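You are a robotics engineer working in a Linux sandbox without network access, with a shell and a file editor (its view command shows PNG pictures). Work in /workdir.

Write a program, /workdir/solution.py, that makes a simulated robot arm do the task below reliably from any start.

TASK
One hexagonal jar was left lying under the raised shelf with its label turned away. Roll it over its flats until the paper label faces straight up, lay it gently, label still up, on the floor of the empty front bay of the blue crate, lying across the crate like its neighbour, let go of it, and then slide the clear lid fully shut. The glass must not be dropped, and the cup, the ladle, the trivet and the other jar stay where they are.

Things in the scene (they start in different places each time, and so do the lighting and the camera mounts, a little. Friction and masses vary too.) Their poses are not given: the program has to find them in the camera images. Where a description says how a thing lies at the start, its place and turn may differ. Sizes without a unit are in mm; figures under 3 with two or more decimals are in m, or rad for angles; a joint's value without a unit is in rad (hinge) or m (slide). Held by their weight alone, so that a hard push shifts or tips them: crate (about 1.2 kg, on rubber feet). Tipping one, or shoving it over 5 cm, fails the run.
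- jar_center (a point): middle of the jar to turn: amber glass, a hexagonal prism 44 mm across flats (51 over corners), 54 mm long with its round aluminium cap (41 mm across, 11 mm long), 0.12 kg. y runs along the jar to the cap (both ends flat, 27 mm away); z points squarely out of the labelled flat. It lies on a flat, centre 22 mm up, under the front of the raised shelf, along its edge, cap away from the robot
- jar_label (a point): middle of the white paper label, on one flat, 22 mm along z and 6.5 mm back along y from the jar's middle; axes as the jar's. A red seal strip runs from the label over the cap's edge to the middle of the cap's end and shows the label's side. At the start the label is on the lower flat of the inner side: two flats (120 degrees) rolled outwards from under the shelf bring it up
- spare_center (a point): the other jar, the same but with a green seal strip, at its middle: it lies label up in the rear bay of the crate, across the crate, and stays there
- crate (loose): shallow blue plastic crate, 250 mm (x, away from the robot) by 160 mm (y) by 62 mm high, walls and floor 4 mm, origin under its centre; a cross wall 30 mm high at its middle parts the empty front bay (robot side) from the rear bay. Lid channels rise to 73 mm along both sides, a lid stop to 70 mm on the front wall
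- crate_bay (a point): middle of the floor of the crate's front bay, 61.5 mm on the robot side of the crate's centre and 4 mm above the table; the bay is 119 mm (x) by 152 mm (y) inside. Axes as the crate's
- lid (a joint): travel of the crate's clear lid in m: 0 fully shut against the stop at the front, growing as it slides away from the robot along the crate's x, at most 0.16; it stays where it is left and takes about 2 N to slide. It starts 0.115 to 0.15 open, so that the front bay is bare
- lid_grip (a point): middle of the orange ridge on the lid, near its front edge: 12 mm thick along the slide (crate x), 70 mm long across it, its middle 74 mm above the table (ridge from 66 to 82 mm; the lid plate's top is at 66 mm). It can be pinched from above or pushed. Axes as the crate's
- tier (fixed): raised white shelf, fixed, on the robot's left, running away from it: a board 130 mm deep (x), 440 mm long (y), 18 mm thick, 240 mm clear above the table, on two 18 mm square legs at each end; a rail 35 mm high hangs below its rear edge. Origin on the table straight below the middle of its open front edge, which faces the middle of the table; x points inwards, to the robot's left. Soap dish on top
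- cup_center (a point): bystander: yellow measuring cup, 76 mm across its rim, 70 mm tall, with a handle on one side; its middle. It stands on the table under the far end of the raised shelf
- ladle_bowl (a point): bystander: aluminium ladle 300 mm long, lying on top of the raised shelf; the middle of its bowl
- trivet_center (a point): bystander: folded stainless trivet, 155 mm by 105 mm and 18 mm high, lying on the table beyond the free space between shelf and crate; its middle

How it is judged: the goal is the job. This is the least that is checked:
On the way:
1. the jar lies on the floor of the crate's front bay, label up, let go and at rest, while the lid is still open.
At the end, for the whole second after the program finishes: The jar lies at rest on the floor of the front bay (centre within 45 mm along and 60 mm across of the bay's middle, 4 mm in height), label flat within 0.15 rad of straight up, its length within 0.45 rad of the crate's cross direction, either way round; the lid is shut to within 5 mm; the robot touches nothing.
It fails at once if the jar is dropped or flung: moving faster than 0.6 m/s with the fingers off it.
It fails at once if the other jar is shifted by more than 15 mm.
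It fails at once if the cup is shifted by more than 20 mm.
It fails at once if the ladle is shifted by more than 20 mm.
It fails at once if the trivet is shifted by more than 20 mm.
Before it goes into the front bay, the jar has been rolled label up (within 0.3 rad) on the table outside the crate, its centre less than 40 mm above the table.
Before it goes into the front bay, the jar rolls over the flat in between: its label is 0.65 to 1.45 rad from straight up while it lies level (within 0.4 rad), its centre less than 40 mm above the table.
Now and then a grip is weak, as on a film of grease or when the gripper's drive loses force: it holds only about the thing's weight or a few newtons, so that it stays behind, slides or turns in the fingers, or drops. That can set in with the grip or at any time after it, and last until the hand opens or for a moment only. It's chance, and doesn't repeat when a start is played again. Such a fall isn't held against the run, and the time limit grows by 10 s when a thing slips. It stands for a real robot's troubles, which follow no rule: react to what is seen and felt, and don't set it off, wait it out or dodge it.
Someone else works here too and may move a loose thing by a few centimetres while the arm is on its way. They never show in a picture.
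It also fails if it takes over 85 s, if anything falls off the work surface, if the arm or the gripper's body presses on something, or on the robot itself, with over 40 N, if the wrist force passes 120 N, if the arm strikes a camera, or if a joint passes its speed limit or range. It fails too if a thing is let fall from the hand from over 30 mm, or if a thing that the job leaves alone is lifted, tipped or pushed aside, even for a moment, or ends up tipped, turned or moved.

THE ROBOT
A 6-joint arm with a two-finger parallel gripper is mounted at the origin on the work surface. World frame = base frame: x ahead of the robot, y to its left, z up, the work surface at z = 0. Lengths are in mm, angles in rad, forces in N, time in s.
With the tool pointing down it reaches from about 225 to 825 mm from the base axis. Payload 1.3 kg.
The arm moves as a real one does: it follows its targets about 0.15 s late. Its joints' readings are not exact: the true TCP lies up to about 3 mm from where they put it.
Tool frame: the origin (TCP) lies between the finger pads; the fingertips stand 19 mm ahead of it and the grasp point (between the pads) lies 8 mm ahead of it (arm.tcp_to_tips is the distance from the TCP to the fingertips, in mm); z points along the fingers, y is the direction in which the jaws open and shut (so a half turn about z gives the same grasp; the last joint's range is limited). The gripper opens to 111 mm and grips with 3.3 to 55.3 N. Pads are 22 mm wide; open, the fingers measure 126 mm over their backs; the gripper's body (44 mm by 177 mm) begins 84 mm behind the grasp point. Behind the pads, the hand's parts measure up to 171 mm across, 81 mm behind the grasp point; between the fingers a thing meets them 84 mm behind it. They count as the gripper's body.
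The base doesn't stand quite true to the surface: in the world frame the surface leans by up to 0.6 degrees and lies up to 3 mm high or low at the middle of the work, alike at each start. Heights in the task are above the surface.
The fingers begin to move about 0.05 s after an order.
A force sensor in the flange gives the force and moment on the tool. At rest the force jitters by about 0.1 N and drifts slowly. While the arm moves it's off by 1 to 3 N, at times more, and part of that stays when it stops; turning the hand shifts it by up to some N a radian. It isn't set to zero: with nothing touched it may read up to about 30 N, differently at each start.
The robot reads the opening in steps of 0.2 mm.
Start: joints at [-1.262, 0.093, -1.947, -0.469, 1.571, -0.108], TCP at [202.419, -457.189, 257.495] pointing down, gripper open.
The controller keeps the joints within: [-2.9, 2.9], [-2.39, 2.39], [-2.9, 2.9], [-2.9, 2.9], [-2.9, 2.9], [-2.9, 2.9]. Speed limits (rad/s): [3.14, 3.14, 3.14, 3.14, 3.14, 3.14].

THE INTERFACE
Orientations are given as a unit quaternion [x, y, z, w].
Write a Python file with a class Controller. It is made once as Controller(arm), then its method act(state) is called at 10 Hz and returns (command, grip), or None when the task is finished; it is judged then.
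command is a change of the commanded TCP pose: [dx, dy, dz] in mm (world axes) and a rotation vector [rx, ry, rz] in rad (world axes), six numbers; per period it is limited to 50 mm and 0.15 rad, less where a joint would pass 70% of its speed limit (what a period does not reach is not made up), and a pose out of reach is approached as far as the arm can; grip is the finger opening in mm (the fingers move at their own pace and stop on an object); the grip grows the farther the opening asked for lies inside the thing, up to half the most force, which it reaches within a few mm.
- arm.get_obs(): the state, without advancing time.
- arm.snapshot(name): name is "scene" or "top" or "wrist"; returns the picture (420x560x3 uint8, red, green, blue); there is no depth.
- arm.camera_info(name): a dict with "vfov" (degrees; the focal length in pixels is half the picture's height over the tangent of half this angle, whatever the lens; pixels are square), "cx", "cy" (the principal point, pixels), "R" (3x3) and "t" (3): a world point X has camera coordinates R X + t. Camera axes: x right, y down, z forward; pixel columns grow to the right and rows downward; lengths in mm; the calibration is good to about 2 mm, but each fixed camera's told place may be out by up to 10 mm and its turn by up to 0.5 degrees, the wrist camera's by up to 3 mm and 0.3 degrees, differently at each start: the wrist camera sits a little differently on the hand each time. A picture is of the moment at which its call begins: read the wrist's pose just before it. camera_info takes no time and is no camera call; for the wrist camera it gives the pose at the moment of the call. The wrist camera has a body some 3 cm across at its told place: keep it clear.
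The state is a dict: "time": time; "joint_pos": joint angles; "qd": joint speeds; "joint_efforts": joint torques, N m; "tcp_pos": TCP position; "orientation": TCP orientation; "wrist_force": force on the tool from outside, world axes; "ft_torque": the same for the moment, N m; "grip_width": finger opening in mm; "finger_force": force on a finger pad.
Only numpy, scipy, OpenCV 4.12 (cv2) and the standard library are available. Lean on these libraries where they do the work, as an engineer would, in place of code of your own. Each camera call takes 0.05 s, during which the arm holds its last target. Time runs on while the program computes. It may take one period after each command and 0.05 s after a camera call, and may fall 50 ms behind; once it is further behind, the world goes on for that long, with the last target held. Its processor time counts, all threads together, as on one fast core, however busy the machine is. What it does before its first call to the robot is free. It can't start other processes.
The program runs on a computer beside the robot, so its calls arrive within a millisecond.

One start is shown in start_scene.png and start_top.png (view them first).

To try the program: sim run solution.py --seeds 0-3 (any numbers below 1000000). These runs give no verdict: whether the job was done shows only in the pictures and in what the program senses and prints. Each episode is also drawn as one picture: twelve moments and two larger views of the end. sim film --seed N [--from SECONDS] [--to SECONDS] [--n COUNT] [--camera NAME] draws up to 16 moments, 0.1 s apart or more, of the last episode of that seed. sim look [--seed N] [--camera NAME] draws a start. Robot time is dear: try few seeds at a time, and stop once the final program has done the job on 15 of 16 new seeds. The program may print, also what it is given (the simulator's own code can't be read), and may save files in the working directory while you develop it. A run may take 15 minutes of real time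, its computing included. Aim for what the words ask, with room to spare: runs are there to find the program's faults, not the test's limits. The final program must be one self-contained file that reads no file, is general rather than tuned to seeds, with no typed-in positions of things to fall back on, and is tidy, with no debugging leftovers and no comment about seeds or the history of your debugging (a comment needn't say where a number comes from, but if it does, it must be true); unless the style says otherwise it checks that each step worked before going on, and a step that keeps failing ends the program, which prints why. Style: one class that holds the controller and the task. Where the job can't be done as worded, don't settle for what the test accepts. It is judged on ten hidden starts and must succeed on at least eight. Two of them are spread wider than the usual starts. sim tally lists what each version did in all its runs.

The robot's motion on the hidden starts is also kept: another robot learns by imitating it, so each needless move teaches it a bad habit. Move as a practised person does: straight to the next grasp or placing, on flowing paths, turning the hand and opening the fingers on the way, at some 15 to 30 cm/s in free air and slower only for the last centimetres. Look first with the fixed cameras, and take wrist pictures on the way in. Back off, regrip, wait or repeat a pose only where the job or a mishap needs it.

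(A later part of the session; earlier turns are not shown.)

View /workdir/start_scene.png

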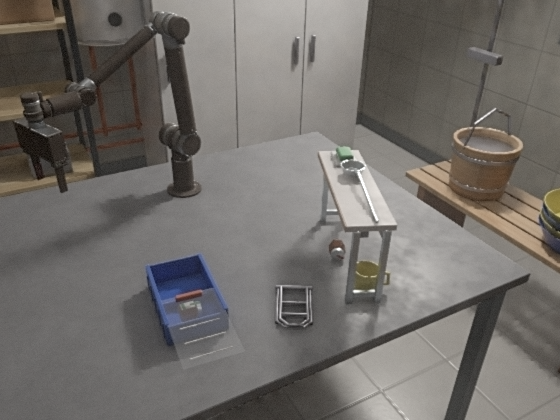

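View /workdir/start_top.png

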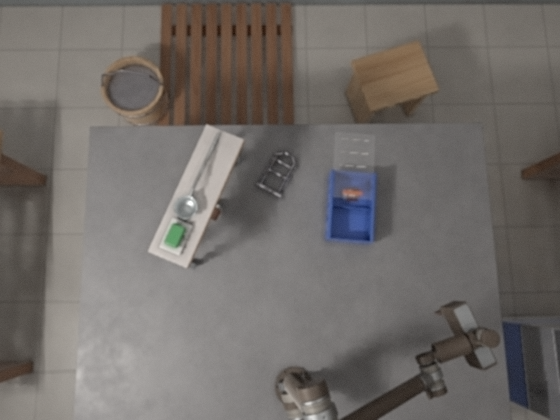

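```bash
cd /workdir; python3 - <<'E'
s=open('solution.py').read()
s=s.replace('''        amber = (warmth > 0.025) & (self.chroma(view, 1, 2) < 2 * warmth + 0.03) & ~view["hidden"]
''','''        level = np.maximum(0.03, 0.3 * cv2.dilate(warmth, np.ones((5, 5))))
        amber = (warmth > level) & (self.chroma(view, 1, 2) < 2 * warmth + 0.03) & ~view["hidden"]
''')
s=s.replace('''        seal = cv2.dilate(np.uint8(view["seal"]), np.ones((5, 5))) > 0
''','')
s=s.replace('''            edge = self.outline(view, mask & ~seal)
            if len(edge) < 20:
                continue
            height = self.jar_height(place)
''','''            height = self.jar_height(place)
            scale = view["focal"] / np.linalg.norm(np.r_[place, height] - view["origin"])
            body = self.grown(self.grown(self.grown(mask, 6 * scale), -15 * scale), 13 * scale)
            edge = self.outline(view, mask & body)
            if len(edge) < 20:
                continue
''')
s=s.replace('''    @staticmethod
    def outline(''','''    @staticmethod
    def grown(mask, pixels):
        """The mask widened, or for a negative number narrowed, by so many pixels."""
        if pixels < 0:
            return ~Controller.grown(~mask, -pixels)
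        return cv2.distanceTransform(np.uint8(~mask), cv2.DIST_L2, 5) <= pixels

    @staticmethod
    def outline(''')
s=s.replace("[((-26, 26), (-90, 90), (-90, -70))]","[((-24, 24), (-90, 90), (-90, -80))]")
s=s.replace('''            yield from self.move(grasp, NEAR)
            self.look_at_jar(label_only=True)
''','''            yield from self.move(grasp, NEAR)
            yield from self.settle(12.0)
            self.look_at_jar(label_only=True)
''')
s=s.replace("(self.chroma(view, 0, 1) > 0.27)","(self.chroma(view, 0, 1) > 0.25)")
open('solution.py','w').write(s)
E
python3 zz.py 59579 7.5 8.6 11.8 13.2 13.8;  sh mk.sh; sim run dev.py --seeds 0; python3 show.py 59579 l 11; cp pics/a.png pics/b.png; python3 show.py 59579 p 7
```

View /workdir/pics/a.png

```text
7.5 328 (array([399.89,  57.03,  -0.3 ]), np.float64(0.6472193558111464))
8.6 316 (array([399.32,  57.62,  -0.32]), np.float64(2.215302783005107))
11.8 163 (array([393.28,  28.62,  -0.33]), np.float64(1.8335467738754312))
13.2 191 (array([392.29,  29.13,  -0.33]), np.float64(1.9694676037281578))
13.8 191 (array([392.3 ,  29.24,  -0.33]), np.float64(2.4535648854798797))
seed 0: ran (39.5 s, 0.2 s of it while the program computed)
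  peaks (forces smoothed over 0.04 s; joint_speed as a share of its limit): {'wrist_N': 5.72, 'joint_speed': 0.66}
  printed:
    tag 59579
      0.0 s  plan shift [-0.28  0.78 84.  ] jar [508.47 294.96  -0.28] label -2
      7.5 s  plan roll [-0.31 -0.45 84.  ] jar [400.09  57.82  -0.31] label -2
     15.3 s  plan roll [-0.71 -0.67 84.  ] jar [374.19  36.31  -0.71] label -1
     19.6 s  plan roll [-0.34 -0.67 84.  ] jar [392.09  28.41  -0.34] label -1
     23.2 s  plan roll [-0.34 -0.67 84.  ] jar [392.07  28.49  -0.34] label -1
     26.8 s  plan roll [-0.35 -0.67 84.  ] jar [392.01  28.32  -0.35] label -1
     30.3 s  plan roll [-0.34 -0.67 84.  ] jar [391.99  28.31  -0.34] label -1
     33.9 s  plan roll [-0.34 -0.67 84.  ] jar [392.09  28.52  -0.34] label -1
     38.1 s  Stopping: the jar cannot be found lying on the table or in the front bay.
seed 0 drawn, picture: /workdir/pics/film_11_0.png
1 run
11.05 stow_jar/roll/settle               394 26 20 -0.32 0.53 | -2.1 7.4 1.8 | F -6.0 -10.0 -3.1 | w 54.0 f 21.9
11.15 stow_jar/roll/settle               394 26 20 -0.32 0.56 | -1.7 7.8 2.1 | F -7.1 -10.0 -5.0 | w 54.0 f 21.9
11.25 stow_jar/roll/settle               393 28 21 -0.32 0.58 | -1.0 5.4 1.4 | F -7.1 -9.5 -4.6 | w 54.0 f 21.9
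11.35 stow_jar/roll/settle               393 30 21 -0.31 0.59 | -0.6 3.5 0.9 | F -7.4 -9.1 -5.0 | w 54.0 f 21.9
11.45 stow_jar/let_go/wait_for_fingers   393 31 21 -0.31 0.59 | -0.3 2.7 0.6 | F -6.6 -9.6 -5.4 | w 54.0 f 21.9
11.55 stow_jar/let_go/wait_for_fingers   393 32 22 -0.31 0.60 | -0.8 1.8 -0.3 | F -6.2 -9.1 -3.2 | w 57.4 f 0.0
11.65 stow_jar/let_go/wait_for_fingers   393 32 22 -0.31 0.60 | -0.8 1.7 -0.3 | F -6.4 -9.4 -2.7 | w 71.1 f 0.0
11.75 stow_jar/find_jar/rise/move        393 32 22 -0.31 0.60 | -0.5 1.2 24.8 | F -6.2 -10.1 -3.4 | w 82.2 f 0.0
11.90 stow_jar/find_jar/rise/move        393 33 22 -0.31 0.60 | -0.2 0.5 49.8 | F -5.5 -9.8 -3.9 | w 83.9 f 0.0
12.00 stow_jar/find_jar/rise/move        391 34 23 -0.31 0.60 | 1.5 -0.2 73.9 | F -6.8 -10.2 -5.3 | w 83.9 f 0.0
12.10 stow_jar/find_jar/rise/move        390 34 32 -0.31 0.60 | 2.4 -0.7 89.8 | F -6.8 -9.7 -5.0 | w 83.9 f 0.0
12.20 stow_jar/find_jar/move             389 35 48 -0.31 0.60 | 3.8 -2.0 78.8 | F -6.8 -9.7 -2.9 | w 83.9 f 0.0
12.30 stow_jar/find_jar/move             389 35 70 -0.31 0.60 | 3.3 -2.8 62.0 | F -7.0 -9.1 -4.2 | w 83.9 f 0.0
12.40 stow_jar/find_jar/move             390 35 91 -0.31 0.58 | 3.1 -3.2 45.8 | F -7.7 -9.0 -4.8 | w 83.9 f 0.0
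12.50 stow_jar/find_jar/move             389 35 108 -0.31 0.53 | 3.4 -3.7 34.2 | F -6.7 -8.8 -3.3 | w 83.9 f 0.0
12.60 stow_jar/find_jar/settle           389 34 119 -0.30 0.45 | 4.0 -3.5 23.5 | F -6.4 -9.3 -2.1 | w 83.9 f 0.0
12.70 stow_jar/find_jar/settle           388 34 125 -0.30 0.34 | 4.5 -3.3 16.8 | F -6.8 -11.0 -2.1 | w 83.9 f 0.0
12.80 stow_jar/find_jar/settle           388 34 130 -0.30 0.24 | 4.6 -3.3 11.9 | F -6.8 -10.0 -1.8 | w 83.9 f 0.0
12.90 stow_jar/find_jar/settle           388 37 134 -0.29 0.17 | 4.8 -6.1 8.2 | F -7.0 -10.4 -1.9 | w 83.9 f 0.0
13.00 stow_jar/find_jar/settle           388 36 136 -0.29 0.12 | 4.9 -5.3 6.4 | F -6.9 -11.3 -0.7 | w 83.9 f 0.0
13.10 stow_jar/find_jar/settle           389 35 137 -0.30 0.11 | 4.0 -4.5 4.8 | F -6.8 -9.5 -1.6 | w 83.9 f 0.0
13.20 stow_jar/find_jar/move             390 34 139 -0.30 0.10 | -15.2 2.5 2.9 | F -7.1 -10.9 -0.6 | w 83.9 f 0.0
13.40 stow_jar/find_jar/move             392 33 141 -0.30 0.10 | -34.2 8.6 0.9 | F -8.0 -10.6 -1.1 | w 83.9 f 0.0
13.50 stow_jar/find_jar/settle           392 33 143 -0.30 0.10 | -34.4 8.7 -1.3 | F -7.0 -10.1 -1.2 | w 83.9 f 0.0
13.60 stow_jar/find_jar/settle           386 33 144 -0.31 0.10 | -29.1 8.6 -2.4 | F -6.3 -10.8 -1.3 | w 83.9 f 0.0
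13.70 stow_jar/find_jar/settle           376 34 144 -0.31 0.10 | -18.4 7.6 -1.5 | F -6.7 -11.2 -1.3 | w 83.9 f 0.0
13.80 stow_jar/find_jar/settle           366 37 143 -0.31 0.10 | -8.8 4.9 -1.0 | F -7.2 -11.5 -0.0 | w 83.9 f 0.0
13.90 stow_jar/find_jar/move             361 39 143 -0.31 0.10 | -27.5 -10.6 -0.7 | F -8.0 -10.4 -0.7 | w 83.9 f 0.0
14.10 stow_jar/find_jar/move             358 41 142 -0.31 0.10 | -48.6 -25.3 -0.3 | F -6.8 -10.6 -0.2 | w 83.9 f 0.0
14.20 stow_jar/find_jar/move             354 41 143 -0.30 0.10 | -69.5 -37.8 -0.5 | F -6.4 -10.4 -1.1 | w 83.9 f 0.0
14.30 stow_jar/find_jar/move             344 37 142 -0.30 0.10 | -83.8 -47.1 -0.4 | F -6.3 -10.0 -0.7 | w 83.9 f 0.0
14.40 stow_jar/find_jar/move             328 28 143 -0.30 0.10 | -91.7 -50.5 -0.8 | F -5.2 -11.9 -0.9 | w 83.9 f 0.0
14.50 stow_jar/find_jar/move             307 16 143 -0.30 0.10 | -94.6 -51.4 -1.2 | F -6.4 -9.3 0.2 | w 83.9 f 0.0
14.60 stow_jar/find_jar/move             283 3 143 -0.30 0.10 | -95.5 -51.3 -1.5 | F -6.4 -10.3 -0.7 | w 83.9 f 0.0
14.70 stow_jar/find_jar/move             259 -10 144 -0.30 0.10 | -95.8 -51.0 -1.7 | F -6.7 -10.6 -1.5 | w 83.9 f 0.0
14.80 stow_jar/find_jar/move             235 -23 144 -0.30 0.10 | -96.0 -50.8 -1.8 | F -6.9 -10.9 0.1 | w 83.9 f 0.0
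14.90 stow_jar/find_jar/settle           211 -36 144 -0.29 0.10 | -72.0 -37.7 -1.8 | F -7.7 -11.2 -1.7 | w 83.9 f 0.0
15.00 stow_jar/find_jar/settle           188 -50 145 -0.29 0.09 | -48.5 -24.5 -2.6 | F -7.2 -11.4 -2.7 | w 83.9 f 0.0
15.10 stow_jar/find_jar/settle           167 -62 146 -0.29 0.09 | -28.1 -12.6 -3.6 | F -8.0 -9.8 -0.2 | w 83.9 f 0.0
15.20 stow_jar/find_jar/settle           151 -70 145 -0.30 0.09 | -12.2 -3.8 -2.6 | F -8.0 -13.0 0.0 | w 83.9 f 0.0
15.30 stow_jar/take_jar/approach/move    143 -73 143 -0.30 0.09 | 19.4 10.0 -3.3 | F -7.0 -11.7 -0.9 | w 83.9 f 0.0
15.45 stow_jar/take_jar/approach/move    140 -74 142 -0.30 0.09 | 46.1 21.6 -4.2 | F -6.7 -10.4 -0.9 | w 83.9 f 0.0
15.55 stow_jar/take_jar/approach/move    142 -73 143 -0.31 0.08 | 67.2 32.3 -7.0 | F -8.1 -12.1 -1.7 | w 83.9 f 0.0
15.65 stow_jar/take_jar/approach/move    152 -71 144 -0.33 0.05 | 81.4 40.8 -9.8 | F -7.5 -12.6 -1.1 | w 83.9 f 0.0
15.80 stow_jar/take_jar/approach/move    173 -58 142 -0.35 0.01 | 83.7 39.5 -10.2 | F -6.9 -9.1 -0.8 | w 83.9 f 0.0
15.90 stow_jar/take_jar/approach/move    188 -51 140 -0.40 -0.05 | 92.0 43.4 -10.3 | F -6.7 -10.7 0.4 | w 83.9 f 0.0
16.00 stow_jar/take_jar/approach/move    205 -41 136 -0.41 -0.12 | 98.9 44.1 -7.8 | F -8.6 -11.0 1.4 | w 83.9 f 0.0
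16.15 stow_jar/take_jar/approach/move    231 -27 130 -0.48 -0.21 | 95.7 41.5 -3.8 | F -9.7 -11.1 -0.5 | w 83.9 f 0.0
16.25 stow_jar/take_jar/approach/move    253 -18 129 -0.52 -0.28 | 98.0 43.7 -5.3 | F -8.1 -11.8 2.2 | w 83.9 f 0.0
16.35 stow_jar/take_jar/approach/move    275 -7 127 -0.56 -0.35 | 89.2 34.0 -4.1 | F -8.8 -10.6 1.6 | w 83.9 f 0.0
16.50 stow_jar/take_jar/approach/move    304 7 125 -0.60 -0.44 | 73.6 21.5 -1.9 | F -7.9 -8.7 2.9 | w 83.9 f 0.0
16.60 stow_jar/take_jar/approach/move    322 14 123 -0.61 -0.50 | 69.5 15.1 -0.5 | F -8.3 -8.8 2.6 | w 83.9 f 0.0
16.70 stow_jar/take_jar/approach/settle  341 21 121 -0.59 -0.55 | 50.6 8.6 0.9 | F -8.4 -7.3 2.8 | w 83.9 f 0.0
16.85 stow_jar/take_jar/approach/settle  360 26 119 -0.51 -0.60 | 31.2 2.9 3.0 | F -7.3 -9.0 4.1 | w 83.9 f 0.0
16.95 stow_jar/take_jar/approach/settle  369 28 118 -0.44 -0.63 | 22.4 1.5 4.4 | F -7.8 -10.5 2.6 | w 83.9 f 0.0
17.05 stow_jar/take_jar/approach/settle  377 29 117 -0.38 -0.64 | 14.7 0.4 5.0 | F -6.6 -9.8 3.9 | w 83.9 f 0.0
17.15 stow_jar/take_jar/approach/settle  382 30 117 -0.34 -0.65 | 9.9 -0.2 4.7 | F -7.7 -9.6 3.4 | w 83.9 f 0.0
17.25 stow_jar/take_jar/approach/move    385 30 119 -0.32 -0.65 | 6.9 -0.3 -7.8 | F -7.6 -10.4 3.1 | w 83.9 f 0.0
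17.35 stow_jar/take_jar/approach/move    387 29 120 -0.31 -0.66 | 4.9 0.1 -20.1 | F -6.9 -10.6 3.0 | w 83.9 f 0.0
17.50 stow_jar/take_jar/approach/move    388 29 120 -0.31 -0.66 | 3.1 0.2 -30.8 | F -7.4 -10.9 2.8 | w 83.9 f 0.0
17.60 stow_jar/take_jar/approach/move    391 30 117 -0.31 -0.65 | 0.4 -0.2 -39.5 | F -7.5 -9.6 2.2 | w 83.9 f 0.0
17.70 stow_jar/take_jar/approach/move    392 30 111 -0.31 -0.65 | -0.4 -0.2 -43.6 | F -7.6 -9.5 3.9 | w 83.9 f 0.0
17.85 stow_jar/let_go/wait_for_fingers   391 29 98 -0.31 -0.66 | 0.7 0.1 -30.6 | F -6.4 -9.1 3.2 | w 83.9 f 0.0
18.00 stow_jar/find_jar/rise/move        390 29 86 -0.31 -0.66 | 1.8 0.4 8.5 | F -7.3 -9.2 3.9 | w 83.9 f 0.0
18.15 stow_jar/find_jar/rise/move        389 28 77 -0.31 -0.66 | 2.8 1.0 45.2 | F -7.0 -10.2 2.8 | w 83.9 f 0.0
18.25 stow_jar/find_jar/move             389 28 76 -0.31 -0.66 | 2.8 1.3 49.3 | F -8.2 -10.9 2.9 | w 83.9 f 0.0
18.35 stow_jar/find_jar/move             384 27 78 -0.31 -0.66 | 7.1 2.8 49.3 | F -7.6 -10.2 2.0 | w 83.9 f 0.0
18.45 stow_jar/find_jar/move             385 27 92 -0.31 -0.65 | 6.7 2.6 38.5 | F -7.0 -9.7 3.0 | w 83.9 f 0.0
18.55 stow_jar/find_jar/move             386 27 107 -0.31 -0.61 | 5.7 1.9 26.4 | F -8.6 -9.9 3.0 | w 83.9 f 0.0
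18.65 stow_jar/find_jar/move             389 28 119 -0.31 -0.53 | 2.7 1.5 17.2 | F -7.1 -9.4 2.6 | w 83.9 f 0.0
18.75 stow_jar/find_jar/move             388 28 124 -0.31 -0.43 | 3.4 1.8 15.1 | F -6.8 -10.9 2.4 | w 83.9 f 0.0
18.85 stow_jar/find_jar/move             388 27 128 -0.31 -0.33 | 3.6 2.1 14.5 | F -6.8 -10.5 1.0 | w 83.9 f 0.0
18.95 stow_jar/find_jar/settle           388 27 130 -0.31 -0.22 | 3.8 2.3 11.5 | F -6.7 -10.5 0.0 | w 83.9 f 0.0
19.05 stow_jar/find_jar/settle           388 27 133 -0.31 -0.11 | 3.9 2.5 8.7 | F -6.6 -11.3 -0.2 | w 83.9 f 0.0
19.15 stow_jar/find_jar/settle           388 26 136 -0.31 -0.02 | 3.8 3.4 6.1 | F -7.3 -11.6 -0.3 | w 83.9 f 0.0
19.25 stow_jar/find_jar/settle           388 22 138 -0.32 0.04 | 3.6 7.5 4.1 | F -7.6 -10.8 -0.4 | w 83.9 f 0.0
19.35 stow_jar/find_jar/settle           388 21 139 -0.31 0.07 | 3.8 8.0 3.1 | F -7.7 -11.2 -2.3 | w 83.9 f 0.0
19.45 stow_jar/find_jar/settle           388 23 140 -0.31 0.09 | 3.3 6.4 1.9 | F -7.0 -10.1 -0.6 | w 83.9 f 0.0
19.55 stow_jar/find_jar/settle           388 25 141 -0.31 0.10 | 3.1 4.8 1.0 | F -6.5 -10.2 -1.0 | w 83.9 f 0.0
19.65 stow_jar/take_jar/approach/move    388 25 142 -0.31 0.10 | 3.1 3.9 -2.4 | F -6.8 -10.0 -0.2 | w 83.9 f 0.0
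19.80 stow_jar/take_jar/approach/move    389 26 142 -0.31 0.10 | 3.0 3.3 -5.7 | F -6.9 -10.7 -0.5 | w 83.9 f 0.0
19.90 stow_jar/take_jar/approach/move    388 26 142 -0.31 0.09 | 3.7 2.9 -8.3 | F -7.1 -11.4 -0.4 | w 83.9 f 0.0
20.00 stow_jar/take_jar/approach/move    386 26 140 -0.31 0.05 | 6.1 2.4 -9.7 | F -7.2 -10.6 -0.9 | w 83.9 f 0.0
20.15 stow_jar/take_jar/approach/move    386 29 139 -0.31 -0.04 | 5.8 0.1 -10.9 | F -6.7 -12.0 0.8 | w 83.9 f 0.0
20.25 stow_jar/take_jar/approach/move    386 29 136 -0.32 -0.11 | 6.0 -0.3 -11.1 | F -7.2 -10.9 0.5 | w 83.9 f 0.0
20.35 stow_jar/take_jar/approach/move    386 29 133 -0.32 -0.21 | 6.3 -0.4 -10.9 | F -7.7 -11.4 1.0 | w 83.9 f 0.0
20.50 stow_jar/take_jar/approach/settle  386 31 129 -0.32 -0.35 | 6.4 -2.4 -7.3 | F -7.7 -11.0 2.1 | w 83.9 f 0.0
20.60 stow_jar/take_jar/approach/settle  385 31 127 -0.32 -0.44 | 6.6 -2.4 -4.8 | F -6.1 -10.8 2.7 | w 83.9 f 0.0
20.70 stow_jar/take_jar/approach/settle  385 31 124 -0.33 -0.52 | 6.7 -2.6 -2.2 | F -6.2 -10.0 2.3 | w 83.9 f 0.0
20.80 stow_jar/take_jar/approach/move    385 32 122 -0.33 -0.59 | 6.9 -3.8 -11.4 | F -7.6 -9.9 2.9 | w 83.9 f 0.0
20.90 stow_jar/take_jar/approach/move    386 32 122 -0.32 -0.63 | 6.4 -3.1 -21.8 | F -7.5 -9.8 2.4 | w 83.9 f 0.0
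21.00 stow_jar/take_jar/approach/move    387 30 121 -0.32 -0.64 | 4.9 -1.6 -31.7 | F -7.1 -9.8 4.2 | w 83.9 f 0.0
21.15 stow_jar/take_jar/approach/move    389 29 116 -0.33 -0.65 | 3.2 -0.5 -37.8 | F -6.6 -9.7 4.4 | w 83.9 f 0.0
21.25 stow_jar/take_jar/approach/move    392 29 111 -0.32 -0.65 | -0.0 -0.8 -43.5 | F -5.8 -9.9 4.5 | w 83.9 f 0.0
21.35 stow_jar/let_go/wait_for_fingers   392 29 101 -0.33 -0.65 | 0.3 -0.7 -33.5 | F -6.7 -10.6 4.5 | w 83.9 f 0.0
21.55 stow_jar/find_jar/rise/move        391 29 86 -0.32 -0.65 | 0.7 -0.3 8.8 | F -7.0 -9.4 4.0 | w 83.9 f 0.0
21.70 stow_jar/find_jar/rise/move        390 28 77 -0.33 -0.66 | 2.5 0.4 45.1 | F -7.3 -10.3 3.4 | w 83.9 f 0.0
21.80 stow_jar/find_jar/move             389 28 76 -0.33 -0.66 | 2.6 1.0 49.2 | F -6.9 -9.5 3.6 | w 83.9 f 0.0
21.90 stow_jar/find_jar/move             385 26 78 -0.33 -0.66 | 7.0 2.5 49.3 | F -7.8 -9.9 2.1 | w 83.9 f 0.0
22.00 stow_jar/find_jar/move             385 26 92 -0.33 -0.65 | 6.7 2.5 38.5 | F -6.9 -9.6 3.5 | w 83.9 f 0.0
22.10 stow_jar/find_jar/move             386 27 107 -0.33 -0.61 | 5.6 1.9 26.4 | F -7.4 -11.0 3.6 | w 83.9 f 0.0
22.20 stow_jar/find_jar/move             389 27 119 -0.33 -0.53 | 2.6 1.6 17.2 | F -7.1 -9.4 2.1 | w 83.9 f 0.0
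22.30 stow_jar/find_jar/move             389 27 124 -0.33 -0.43 | 3.4 1.9 15.1 | F -6.1 -10.0 2.0 | w 83.9 f 0.0
22.40 stow_jar/find_jar/move             388 26 128 -0.33 -0.33 | 3.6 2.2 14.5 | F -7.6 -9.7 1.5 | w 83.9 f 0.0
22.50 stow_jar/find_jar/settle           388 26 130 -0.33 -0.22 | 3.8 2.4 11.6 | F -6.9 -10.6 1.2 | w 83.9 f 0.0
22.60 stow_jar/find_jar/settle           388 26 133 -0.33 -0.11 | 3.8 2.6 8.7 | F -8.2 -10.3 0.7 | w 83.9 f 0.0
22.70 stow_jar/find_jar/settle           388 25 136 -0.33 -0.02 | 3.8 3.4 6.1 | F -6.6 -10.3 -0.4 | w 83.9 f 0.0
22.80 stow_jar/find_jar/settle           388 21 138 -0.34 0.04 | 3.6 7.6 4.1 | F -7.1 -9.6 -0.8 | w 83.9 f 0.0
22.90 stow_jar/find_jar/settle           388 21 139 -0.34 0.07 | 3.7 8.0 3.0 | F -7.1 -9.9 -0.6 | w 83.9 f 0.0
23.00 stow_jar/find_jar/settle           389 22 140 -0.33 0.09 | 3.3 6.4 1.9 | F -7.8 -11.3 -0.1 | w 83.9 f 0.0
23.10 stow_jar/find_jar/settle           389 24 141 -0.33 0.10 | 3.1 4.8 1.0 | F -7.2 -10.6 -0.7 | w 83.9 f 0.0
23.20 stow_jar/take_jar/approach/move    389 24 142 -0.33 0.10 | 2.9 4.1 -2.5 | F -8.2 -10.0 -1.2 | w 83.9 f 0.0
23.35 stow_jar/take_jar/approach/move    389 25 142 -0.33 0.10 | 2.9 3.5 -5.7 | F -7.1 -10.5 -1.1 | w 83.9 f 0.0
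23.50 stow_jar/take_jar/approach/move    388 26 142 -0.33 0.09 | 3.8 2.8 -8.1 | F -7.1 -10.7 -1.0 | w 83.9 f 0.0
23.60 stow_jar/take_jar/approach/move    386 26 140 -0.33 0.05 | 5.8 2.3 -9.8 | F -6.7 -11.6 -1.0 | w 83.9 f 0.0
23.70 stow_jar/take_jar/approach/move    387 26 139 -0.33 -0.02 | 5.5 2.1 -11.3 | F -8.0 -10.8 0.2 | w 83.9 f 0.0
23.85 stow_jar/take_jar/approach/move    386 30 136 -0.33 -0.13 | 5.7 -2.0 -10.8 | F -6.7 -10.9 1.2 | w 83.9 f 0.0
23.95 stow_jar/take_jar/approach/move    386 30 133 -0.33 -0.22 | 5.9 -1.5 -10.9 | F -6.5 -11.4 0.7 | w 83.9 f 0.0
24.05 stow_jar/take_jar/approach/settle  386 29 130 -0.34 -0.32 | 6.0 -0.6 -7.9 | F -7.7 -9.9 0.8 | w 83.9 f 0.0
24.20 stow_jar/take_jar/approach/settle  386 31 126 -0.34 -0.45 | 6.3 -2.6 -4.3 | F -7.0 -10.5 2.8 | w 83.9 f 0.0
24.30 stow_jar/take_jar/approach/settle  386 32 124 -0.34 -0.53 | 6.5 -4.0 -2.3 | F -6.9 -10.1 2.5 | w 83.9 f 0.0
< truncated lines 142-154 >
...ind_jar/move             389 27 119 -0.35 -0.53 | 2.6 1.6 17.1 | F -7.6 -9.8 4.7 | w 83.9 f 0.0
25.85 stow_jar/find_jar/move             389 26 124 -0.35 -0.43 | 3.4 1.9 15.0 | F -7.2 -10.9 2.2 | w 83.9 f 0.0
25.95 stow_jar/find_jar/move             389 26 128 -0.35 -0.33 | 3.5 2.2 14.4 | F -6.4 -10.9 2.4 | w 83.9 f 0.0
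26.05 stow_jar/find_jar/settle           388 26 131 -0.35 -0.22 | 3.7 2.3 11.5 | F -7.9 -11.5 0.8 | w 83.9 f 0.0
26.15 stow_jar/find_jar/settle           388 26 133 -0.35 -0.11 | 3.8 2.6 8.6 | F -7.1 -11.2 -0.1 | w 83.9 f 0.0
26.25 stow_jar/find_jar/settle           388 25 136 -0.35 -0.02 | 3.8 3.4 6.0 | F -7.3 -11.0 0.1 | w 83.9 f 0.0
26.35 stow_jar/find_jar/settle           389 21 138 -0.35 0.04 | 3.6 7.5 4.0 | F -6.7 -11.5 -0.7 | w 83.9 f 0.0
26.45 stow_jar/find_jar/settle           388 20 139 -0.35 0.07 | 3.7 8.0 3.0 | F -6.9 -10.6 -1.0 | w 83.9 f 0.0
26.55 stow_jar/find_jar/settle           389 22 140 -0.35 0.09 | 3.3 6.5 1.8 | F -7.3 -10.3 -1.4 | w 83.9 f 0.0
26.65 stow_jar/find_jar/settle           389 23 141 -0.35 0.10 | 3.1 4.8 0.9 | F -7.4 -10.5 -1.3 | w 83.9 f 0.0
26.75 stow_jar/take_jar/approach/move    389 24 142 -0.35 0.10 | 2.9 4.1 -2.5 | F -6.8 -11.3 -1.4 | w 83.9 f 0.0
26.90 stow_jar/take_jar/approach/move    389 25 142 -0.35 0.10 | 2.8 3.6 -5.7 | F -7.3 -11.7 -1.2 | w 83.9 f 0.0
27.00 stow_jar/take_jar/approach/move    389 25 142 -0.35 0.09 | 3.5 3.3 -8.2 | F -7.4 -10.8 0.0 | w 83.9 f 0.0
27.15 stow_jar/take_jar/approach/move    387 26 141 -0.34 0.04 | 5.4 2.4 -10.1 | F -6.5 -11.3 0.0 | w 83.9 f 0.0
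27.25 stow_jar/take_jar/approach/move    387 26 139 -0.35 -0.03 | 5.5 2.4 -11.3 | F -7.0 -11.2 -0.7 | w 83.9 f 0.0
27.35 stow_jar/take_jar/approach/move    387 28 136 -0.35 -0.11 | 5.5 0.2 -11.3 | F -7.3 -11.0 0.5 | w 83.9 f 0.0
27.50 stow_jar/take_jar/approach/move    386 32 133 -0.34 -0.24 | 5.9 -3.4 -10.5 | F -7.0 -9.7 2.4 | w 83.9 f 0.0
27.60 stow_jar/take_jar/approach/settle  386 31 130 -0.34 -0.33 | 6.2 -3.1 -7.8 | F -7.3 -9.8 2.0 | w 83.9 f 0.0
27.70 stow_jar/take_jar/approach/settle  386 31 127 -0.34 -0.43 | 6.3 -2.5 -4.9 | F -6.9 -10.3 2.4 | w 83.9 f 0.0
27.80 stow_jar/take_jar/approach/settle  385 31 124 -0.34 -0.52 | 6.5 -3.0 -2.3 | F -6.9 -9.7 3.0 | w 83.9 f 0.0
27.90 stow_jar/take_jar/approach/move    385 32 123 -0.34 -0.59 | 6.6 -3.7 -11.5 | F -6.3 -10.3 2.9 | w 83.9 f 0.0
28.00 stow_jar/take_jar/approach/move    386 32 122 -0.34 -0.63 | 6.3 -3.4 -21.8 | F -7.2 -9.4 3.6 | w 83.9 f 0.0
28.15 stow_jar/take_jar/approach/move    388 29 120 -0.34 -0.65 | 4.4 -1.1 -31.4 | F -6.4 -9.6 2.8 | w 83.9 f 0.0
28.25 stow_jar/take_jar/approach/move    388 29 117 -0.34 -0.65 | 3.6 -0.8 -38.5 | F -7.6 -9.8 2.9 | w 83.9 f 0.0
28.35 stow_jar/take_jar/approach/move    393 29 111 -0.34 -0.65 | -0.5 -0.9 -44.2 | F -6.1 -9.4 4.1 | w 83.9 f 0.0
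28.50 stow_jar/let_go/wait_for_fingers   391 29 98 -0.34 -0.65 | 0.7 -0.6 -30.9 | F -7.5 -10.3 4.3 | w 83.9 f 0.0
28.65 stow_jar/find_jar/rise/move        390 28 86 -0.34 -0.66 | 1.9 0.1 8.4 | F -5.8 -9.3 4.3 | w 83.9 f 0.0
28.80 stow_jar/find_jar/rise/move        389 27 77 -0.34 -0.66 | 2.9 1.0 45.3 | F -7.2 -9.8 3.3 | w 83.9 f 0.0
28.90 stow_jar/find_jar/move             389 27 76 -0.34 -0.66 | 2.8 1.4 49.3 | F -7.8 -10.4 3.8 | w 83.9 f 0.0
29.00 stow_jar/find_jar/move             385 26 78 -0.34 -0.66 | 7.2 2.8 49.4 | F -6.8 -10.2 2.8 | w 83.9 f 0.0
29.10 stow_jar/find_jar/move             385 26 92 -0.34 -0.65 | 6.7 2.7 38.5 | F -5.6 -9.7 3.4 | w 83.9 f 0.0
29.20 stow_jar/find_jar/move             386 26 107 -0.34 -0.61 | 5.6 2.1 26.3 | F -7.7 -11.1 2.5 | w 83.9 f 0.0
29.30 stow_jar/find_jar/move             389 27 119 -0.34 -0.53 | 2.6 1.8 17.2 | F -7.3 -10.5 4.2 | w 83.9 f 0.0
29.40 stow_jar/find_jar/move             389 26 124 -0.35 -0.43 | 3.3 2.1 15.0 | F -7.5 -10.5 2.3 | w 83.9 f 0.0
29.50 stow_jar/find_jar/move             388 26 128 -0.35 -0.33 | 3.6 2.4 14.4 | F -8.1 -9.3 1.8 | w 83.9 f 0.0
29.60 stow_jar/find_jar/settle           388 26 131 -0.35 -0.22 | 3.7 2.6 11.5 | F -7.7 -10.4 -0.7 | w 83.9 f 0.0
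29.70 stow_jar/find_jar/settle           388 26 133 -0.34 -0.11 | 3.8 2.8 8.7 | F -6.4 -10.9 -1.2 | w 83.9 f 0.0
29.80 stow_jar/find_jar/settle           388 25 136 -0.35 -0.02 | 3.8 3.6 6.0 | F -7.1 -9.8 -0.5 | w 83.9 f 0.0
29.90 stow_jar/find_jar/settle           388 21 138 -0.35 0.04 | 3.6 7.7 4.1 | F -6.8 -10.3 -1.9 | w 83.9 f 0.0
30.00 stow_jar/find_jar/settle           388 20 139 -0.35 0.07 | 3.7 8.2 3.0 | F -7.2 -10.0 -1.7 | w 83.9 f 0.0
30.10 stow_jar/find_jar/settle           389 22 140 -0.35 0.09 | 3.3 6.6 1.8 | F -7.8 -10.7 -0.3 | w 83.9 f 0.0
30.20 stow_jar/find_jar/settle           389 23 141 -0.35 0.10 | 3.1 5.0 1.0 | F -7.3 -10.3 -1.1 | w 83.9 f 0.0
30.30 stow_jar/take_jar/approach/move    389 24 142 -0.35 0.10 | 2.9 4.2 -2.5 | F -6.6 -10.7 -1.0 | w 83.9 f 0.0
30.45 stow_jar/take_jar/approach/move    389 25 142 -0.34 0.10 | 2.8 3.6 -5.7 | F -6.6 -10.9 -1.4 | w 83.9 f 0.0
30.55 stow_jar/take_jar/approach/move    388 25 142 -0.34 0.09 | 3.6 3.2 -8.2 | F -6.7 -11.7 -0.6 | w 83.9 f 0.0
30.65 stow_jar/take_jar/approach/move    386 26 140 -0.34 0.05 | 5.9 2.8 -9.6 | F -8.2 -11.2 -0.8 | w 83.9 f 0.0
30.80 stow_jar/take_jar/approach/move    386 28 139 -0.34 -0.04 | 5.6 0.5 -10.9 | F -7.4 -10.9 0.4 | w 83.9 f 0.0
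30.90 stow_jar/take_jar/approach/move    386 28 136 -0.34 -0.11 | 5.8 0.0 -11.1 | F -7.1 -10.5 0.8 | w 83.9 f 0.0
31.00 stow_jar/take_jar/approach/move    386 29 133 -0.34 -0.21 | 6.0 0.0 -11.0 | F -6.8 -10.5 1.8 | w 83.9 f 0.0
31.15 stow_jar/take_jar/approach/settle  386 31 129 -0.34 -0.35 | 6.3 -2.1 -7.3 | F -6.8 -10.7 2.4 | w 83.9 f 0.0
31.25 stow_jar/take_jar/approach/settle  386 31 127 -0.34 -0.44 | 6.5 -2.2 -4.8 | F -5.9 -10.0 1.9 | w 83.9 f 0.0
31.35 stow_jar/take_jar/approach/settle  385 31 124 -0.33 -0.52 | 6.7 -2.5 -2.3 | F -6.7 -10.4 3.2 | w 83.9 f 0.0
31.45 stow_jar/take_jar/approach/move    385 32 122 -0.33 -0.59 | 6.9 -3.8 -11.5 | F -7.5 -9.7 3.6 | w 83.9 f 0.0
31.55 stow_jar/take_jar/approach/move    386 32 122 -0.33 -0.63 | 6.4 -3.2 -21.8 | F -7.4 -10.0 3.8 | w 83.9 f 0.0
31.65 stow_jar/take_jar/approach/move    387 30 121 -0.33 -0.64 | 4.9 -1.7 -31.7 | F -6.7 -9.8 4.2 | w 83.9 f 0.0
31.80 stow_jar/take_jar/approach/move    389 29 116 -0.33 -0.65 | 3.1 -0.6 -37.8 | F -6.8 -10.3 4.3 | w 83.9 f 0.0
31.90 stow_jar/take_jar/approach/move    392 29 111 -0.33 -0.65 | -0.0 -0.9 -43.6 | F -6.3 -10.1 4.1 | w 83.9 f 0.0
32.00 stow_jar/let_go/wait_for_fingers   392 29 100 -0.33 -0.65 | 0.4 -0.8 -33.5 | F -7.2 -9.4 3.5 | w 83.9 f 0.0
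32.20 stow_jar/find_jar/rise/move        391 29 86 -0.33 -0.66 | 0.8 -0.3 8.9 | F -7.0 -9.6 3.8 | w 83.9 f 0.0
32.35 stow_jar/find_jar/rise/move        390 28 77 -0.33 -0.66 | 2.5 0.5 45.2 | F -7.7 -9.6 3.2 | w 83.9 f 0.0
32.45 stow_jar/find_jar/move             389 27 76 -0.33 -0.66 | 2.6 1.1 49.2 | F -7.5 -10.0 2.5 | w 83.9 f 0.0
32.55 stow_jar/find_jar/move             385 26 78 -0.33 -0.66 | 7.0 2.6 49.3 | F -7.6 -10.0 1.7 | w 83.9 f 0.0
32.65 stow_jar/find_jar/move             385 26 92 -0.33 -0.65 | 6.7 2.6 38.5 | F -6.1 -10.7 3.2 | w 83.9 f 0.0
32.75 stow_jar/find_jar/move             386 27 107 -0.33 -0.61 | 5.6 2.0 26.4 | F -7.0 -10.6 4.2 | w 83.9 f 0.0
32.85 stow_jar/find_jar/move             389 27 119 -0.33 -0.53 | 2.7 1.6 17.2 | F -7.0 -10.2 2.5 | w 83.9 f 0.0
32.95 stow_jar/find_jar/move             389 27 124 -0.33 -0.43 | 3.4 1.9 15.1 | F -6.3 -10.7 1.3 | w 83.9 f 0.0
33.05 stow_jar/find_jar/move             388 26 128 -0.33 -0.33 | 3.6 2.2 14.5 | F -6.8 -10.4 2.0 | w 83.9 f 0.0
33.15 stow_jar/find_jar/settle           388 26 130 -0.33 -0.22 | 3.8 2.4 11.5 | F -5.8 -10.3 0.4 | w 83.9 f 0.0
33.25 stow_jar/find_jar/settle           388 26 133 -0.33 -0.11 | 3.8 2.6 8.7 | F -5.6 -9.9 0.1 | w 83.9 f 0.0
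33.35 stow_jar/find_jar/settle           388 25 136 -0.33 -0.02 | 3.8 3.5 6.1 | F -6.0 -11.2 -0.2 | w 83.9 f 0.0
33.45 stow_jar/find_jar/settle           388 21 138 -0.34 0.04 | 3.6 7.6 4.1 | F -7.4 -9.5 -0.9 | w 83.9 f 0.0
33.55 stow_jar/find_jar/settle           388 21 139 -0.34 0.07 | 3.7 8.0 3.0 | F -7.2 -10.8 -1.3 | w 83.9 f 0.0
33.65 stow_jar/find_jar/settle           389 22 140 -0.34 0.09 | 3.2 6.5 1.8 | F -6.2 -10.4 -0.9 | w 83.9 f 0.0
33.75 stow_jar/find_jar/settle           389 24 141 -0.33 0.10 | 3.1 4.9 1.0 | F -6.9 -10.6 -1.6 | w 83.9 f 0.0
33.85 stow_jar/take_jar/approach/move    389 24 142 -0.33 0.10 | 2.9 4.1 -2.5 | F -6.9 -11.3 -0.3 | w 83.9 f 0.0
34.00 stow_jar/take_jar/approach/move    389 25 142 -0.33 0.10 | 2.9 3.5 -5.7 | F -6.8 -11.7 -0.5 | w 83.9 f 0.0
34.15 stow_jar/take_jar/approach/move    388 26 142 -0.33 0.09 | 3.8 2.9 -8.1 | F -6.1 -11.1 -0.2 | w 83.9 f 0.0
34.25 stow_jar/take_jar/approach/move    386 26 140 -0.33 0.05 | 5.8 2.4 -9.7 | F -7.3 -11.8 0.0 | w 83.9 f 0.0
34.35 stow_jar/take_jar/approach/move    387 26 139 -0.33 -0.02 | 5.5 2.2 -11.3 | F -5.7 -11.5 0.4 | w 83.9 f 0.0
34.50 stow_jar/take_jar/approach/move    386 30 136 -0.33 -0.13 | 5.7 -1.9 -10.8 | F -6.9 -11.2 1.6 | w 83.9 f 0.0
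34.60 stow_jar/take_jar/approach/move    386 30 133 -0.33 -0.22 | 5.9 -1.3 -11.0 | F -7.2 -11.4 1.7 | w 83.9 f 0.0
34.70 stow_jar/take_jar/approach/settle  386 29 130 -0.34 -0.32 | 6.0 -0.4 -7.9 | F -7.5 -11.1 1.6 | w 83.9 f 0.0
34.85 stow_jar/take_jar/approach/settle  386 31 126 -0.33 -0.45 | 6.3 -2.7 -4.3 | F -6.8 -9.4 2.6 | w 83.9 f 0.0
34.95 stow_jar/take_jar/approach/settle  385 33 124 -0.33 -0.53 | 6.6 -4.2 -2.2 | F -6.9 -9.7 2.8 | w 83.9 f 0.0
35.05 stow_jar/take_jar/approach/move    385 32 123 -0.33 -0.59 | 6.6 -3.9 -11.6 | F -6.4 -10.1 2.7 | w 83.9 f 0.0
35.15 stow_jar/take_jar/approach/move    386 32 122 -0.33 -0.63 | 6.3 -3.5 -21.9 | F -6.7 -10.6 2.8 | w 83.9 f 0.0
35.25 stow_jar/take_jar/approach/move    387 30 121 -0.33 -0.64 | 4.8 -1.9 -31.7 | F -7.1 -10.4 4.6 | w 83.9 f 0.0
35.35 stow_jar/take_jar/approach/move    388 29 116 -0.33 -0.65 | 4.2 -1.1 -38.4 | F -6.8 -10.1 4.1 | w 83.9 f 0.0
35.50 stow_jar/take_jar/approach/move    392 29 109 -0.33 -0.65 | 0.4 -0.9 -41.7 | F -7.1 -10.4 4.9 | w 83.9 f 0.0
35.60 stow_jar/let_go/wait_for_fingers   391 29 100 -0.33 -0.65 | 1.1 -0.6 -32.6 | F -7.1 -9.7 3.2 | w 83.9 f 0.0
35.75 stow_jar/find_jar/rise/move        390 29 86 -0.33 -0.66 | 1.7 -0.2 8.0 | F -6.9 -10.0 3.4 | w 83.9 f 0.0
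35.90 stow_jar/find_jar/rise/move        389 28 77 -0.34 -0.66 | 2.8 0.7 45.2 | F -6.8 -10.1 4.1 | w 83.9 f 0.0
36.00 stow_jar/find_jar/move             389 27 76 -0.34 -0.66 | 2.8 1.3 49.3 | F -7.3 -10.0 4.6 | w 83.9 f 0.0
36.10 stow_jar/find_jar/move             385 26 78 -0.34 -0.66 | 7.1 2.7 49.3 | F -7.6 -10.2 1.9 | w 83.9 f 0.0
36.20 stow_jar/find_jar/move             385 26 92 -0.34 -0.65 | 6.6 2.6 38.4 | F -7.6 -10.0 2.7 | w 83.9 f 0.0
36.30 stow_jar/find_jar/move             386 26 107 -0.34 -0.61 | 5.6 1.9 26.3 | F -7.2 -10.4 2.2 | w 83.9 f 0.0
36.40 stow_jar/find_jar/move             389 27 119 -0.34 -0.53 | 2.6 1.6 17.1 | F -6.6 -8.5 2.3 | w 83.9 f 0.0
36.50 stow_jar/find_jar/move             389 26 124 -0.34 -0.43 | 3.3 1.9 15.0 | F -6.9 -10.5 1.8 | w 83.9 f 0.0
36.60 stow_jar/find_jar/move             388 26 128 -0.34 -0.33 | 3.6 2.1 14.4 | F -7.2 -9.5 1.0 | w 83.9 f 0.0
36.70 stow_jar/find_jar/settle           388 26 131 -0.34 -0.22 | 3.7 2.3 11.5 | F -7.5 -10.4 1.4 | w 83.9 f 0.0
36.80 stow_jar/find_jar/settle           388 26 133 -0.34 -0.11 | 3.8 2.6 8.7 | F -7.0 -10.7 0.5 | w 83.9 f 0.0
36.90 stow_jar/find_jar/settle           388 25 136 -0.34 -0.02 | 3.8 3.4 6.0 | F -6.7 -10.3 -0.6 | w 83.9 f 0.0
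37.00 stow_jar/find_jar/settle           388 21 138 -0.35 0.04 | 3.6 7.5 4.1 | F -6.4 -10.7 -0.3 | w 83.9 f 0.0
37.10 stow_jar/find_jar/settle           388 20 139 -0.34 0.07 | 3.7 8.0 3.0 | F -7.1 -10.9 -0.0 | w 83.9 f 0.0
37.20 stow_jar/find_jar/settle           389 22 140 -0.34 0.09 | 3.3 6.5 1.8 | F -6.9 -12.1 -0.5 | w 83.9 f 0.0
37.30 stow_jar/find_jar/settle           389 24 141 -0.34 0.10 | 3.1 4.8 0.9 | F -7.3 -10.9 -1.1 | w 83.9 f 0.0
37.40 stow_jar/find_jar/move             389 24 142 -0.34 0.10 | -14.4 10.6 0.4 | F -6.7 -10.8 -0.8 | w 83.9 f 0.0
37.60 stow_jar/find_jar/move             389 25 142 -0.34 0.11 | -31.6 16.6 -0.2 | F -6.7 -11.4 -1.5 | w 83.9 f 0.0
37.70 stow_jar/find_jar/settle           387 26 142 -0.34 0.11 | -29.3 15.2 -0.3 | F -6.5 -11.0 -0.8 | w 83.9 f 0.0
37.80 stow_jar/find_jar/settle           380 29 142 -0.33 0.11 | -22.8 12.2 -0.4 | F -7.0 -9.8 -0.6 | w 83.9 f 0.0
37.90 stow_jar/find_jar/settle           371 33 142 -0.33 0.11 | -13.3 8.1 -0.5 | F -7.7 -11.3 0.6 | w 83.9 f 0.0
38.00 stow_jar/find_jar/settle           362 37 143 -0.33 0.11 | -4.6 4.4 -0.6 | F -7.3 -10.1 -0.6 | w 83.9 f 0.0
38.10                                    357 40 143 -0.33 0.11 | 0.3 1.8 -0.6 | F -6.5 -11.2 -0.1 | w 83.9 f 0.0
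7.5 jar True L-2 [400.09  57.82  -0.31]
8.8 jar True L-2 [400.09  57.82  -0.31]
11.8 jar False L-1 [392.74  30.96  -0.31]
13.2 jar False L-1 [392.74  30.96  -0.31]
13.9 jar False L-1 [357.41  41.5   -0.31]
15.3 jar True L-1 [374.19  36.31  -0.71]
15.7 jar False L-1 [374.19  36.31  -0.71]
16.0 jar False L-1 [374.19  36.31  -0.71]
16.4 jar True LNone [391.45  29.32  -0.31]
16.7 jar False LNone [391.45  29.32  -0.31]
17.4 jar False LNone [391.45  29.32  -0.31]
17.7 jar False LNone [391.45  29.32  -0.31]
17.9 jar False LNone [391.45  29.32  -0.31]
18.0 jar False LNone [391.45  29.32  -0.31]
19.6 jar True L-1 [392.09  28.41  -0.34]
20.0 jar True L-1 [391.98  28.56  -0.33]
20.4 jar False L-1 [391.98  28.56  -0.33]
21.0 jar False L-1 [391.98  28.56  -0.33]
21.4 jar False L-1 [391.98  28.56  -0.33]
21.4 jar False L-1 [391.98  28.56  -0.33]
21.6 jar False L-1 [391.98  28.56  -0.33]
23.2 jar True L-1 [392.07  28.49  -0.34]
23.4 jar True L-1 [392.09  28.18  -0.35]
23.7 jar False L-1 [392.09  28.18  -0.35]
24.1 jar False L-1 [392.09  28.18  -0.35]
24.7 jar False L-1 [392.09  28.18  -0.35]
24.9 jar False L-1 [392.09  28.18  -0.35]
25.1 jar False L-1 [392.09  28.18  -0.35]
26.8 jar True L-1 [392.01  28.32  -0.35]
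27.0 jar False L-1 [392.01  28.32  -0.35]
27.4 jar False L-1 [392.01  28.32  -0.35]
28.0 jar False L-1 [392.01  28.32  -0.35]
28.4 jar False L-1 [392.01  28.32  -0.35]
28.5 jar False L-1 [392.01  28.32  -0.35]
28.6 jar False L-1 [392.01  28.32  -0.35]
30.3 jar True L-1 [391.99  28.31  -0.34]
30.6 jar True L-1 [392.02  28.56  -0.33]
31.0 jar False L-1 [392.02  28.56  -0.33]
31.6 jar False L-1 [392.02  28.56  -0.33]
32.0 jar False L-1 [392.02  28.56  -0.33]
32.0 jar False L-1 [392.02  28.56  -0.33]
32.2 jar False L-1 [392.02  28.56  -0.33]
33.9 jar True L-1 [392.09  28.52  -0.34]
34.0 jar True L-1 [392.08  28.36  -0.34]
34.4 jar False L-1 [392.08  28.36  -0.34]
34.7 jar False L-1 [392.08  28.36  -0.34]
35.4 jar False L-1 [392.08  28.36  -0.34]
35.6 jar False L-1 [392.08  28.36  -0.34]
35.8 jar False L-1 [392.08  28.36  -0.34]
37.4 jar False L-1 [392.08  28.36  -0.34]
38.1 jar False L-1 [357.41  41.5   -0.34]
```

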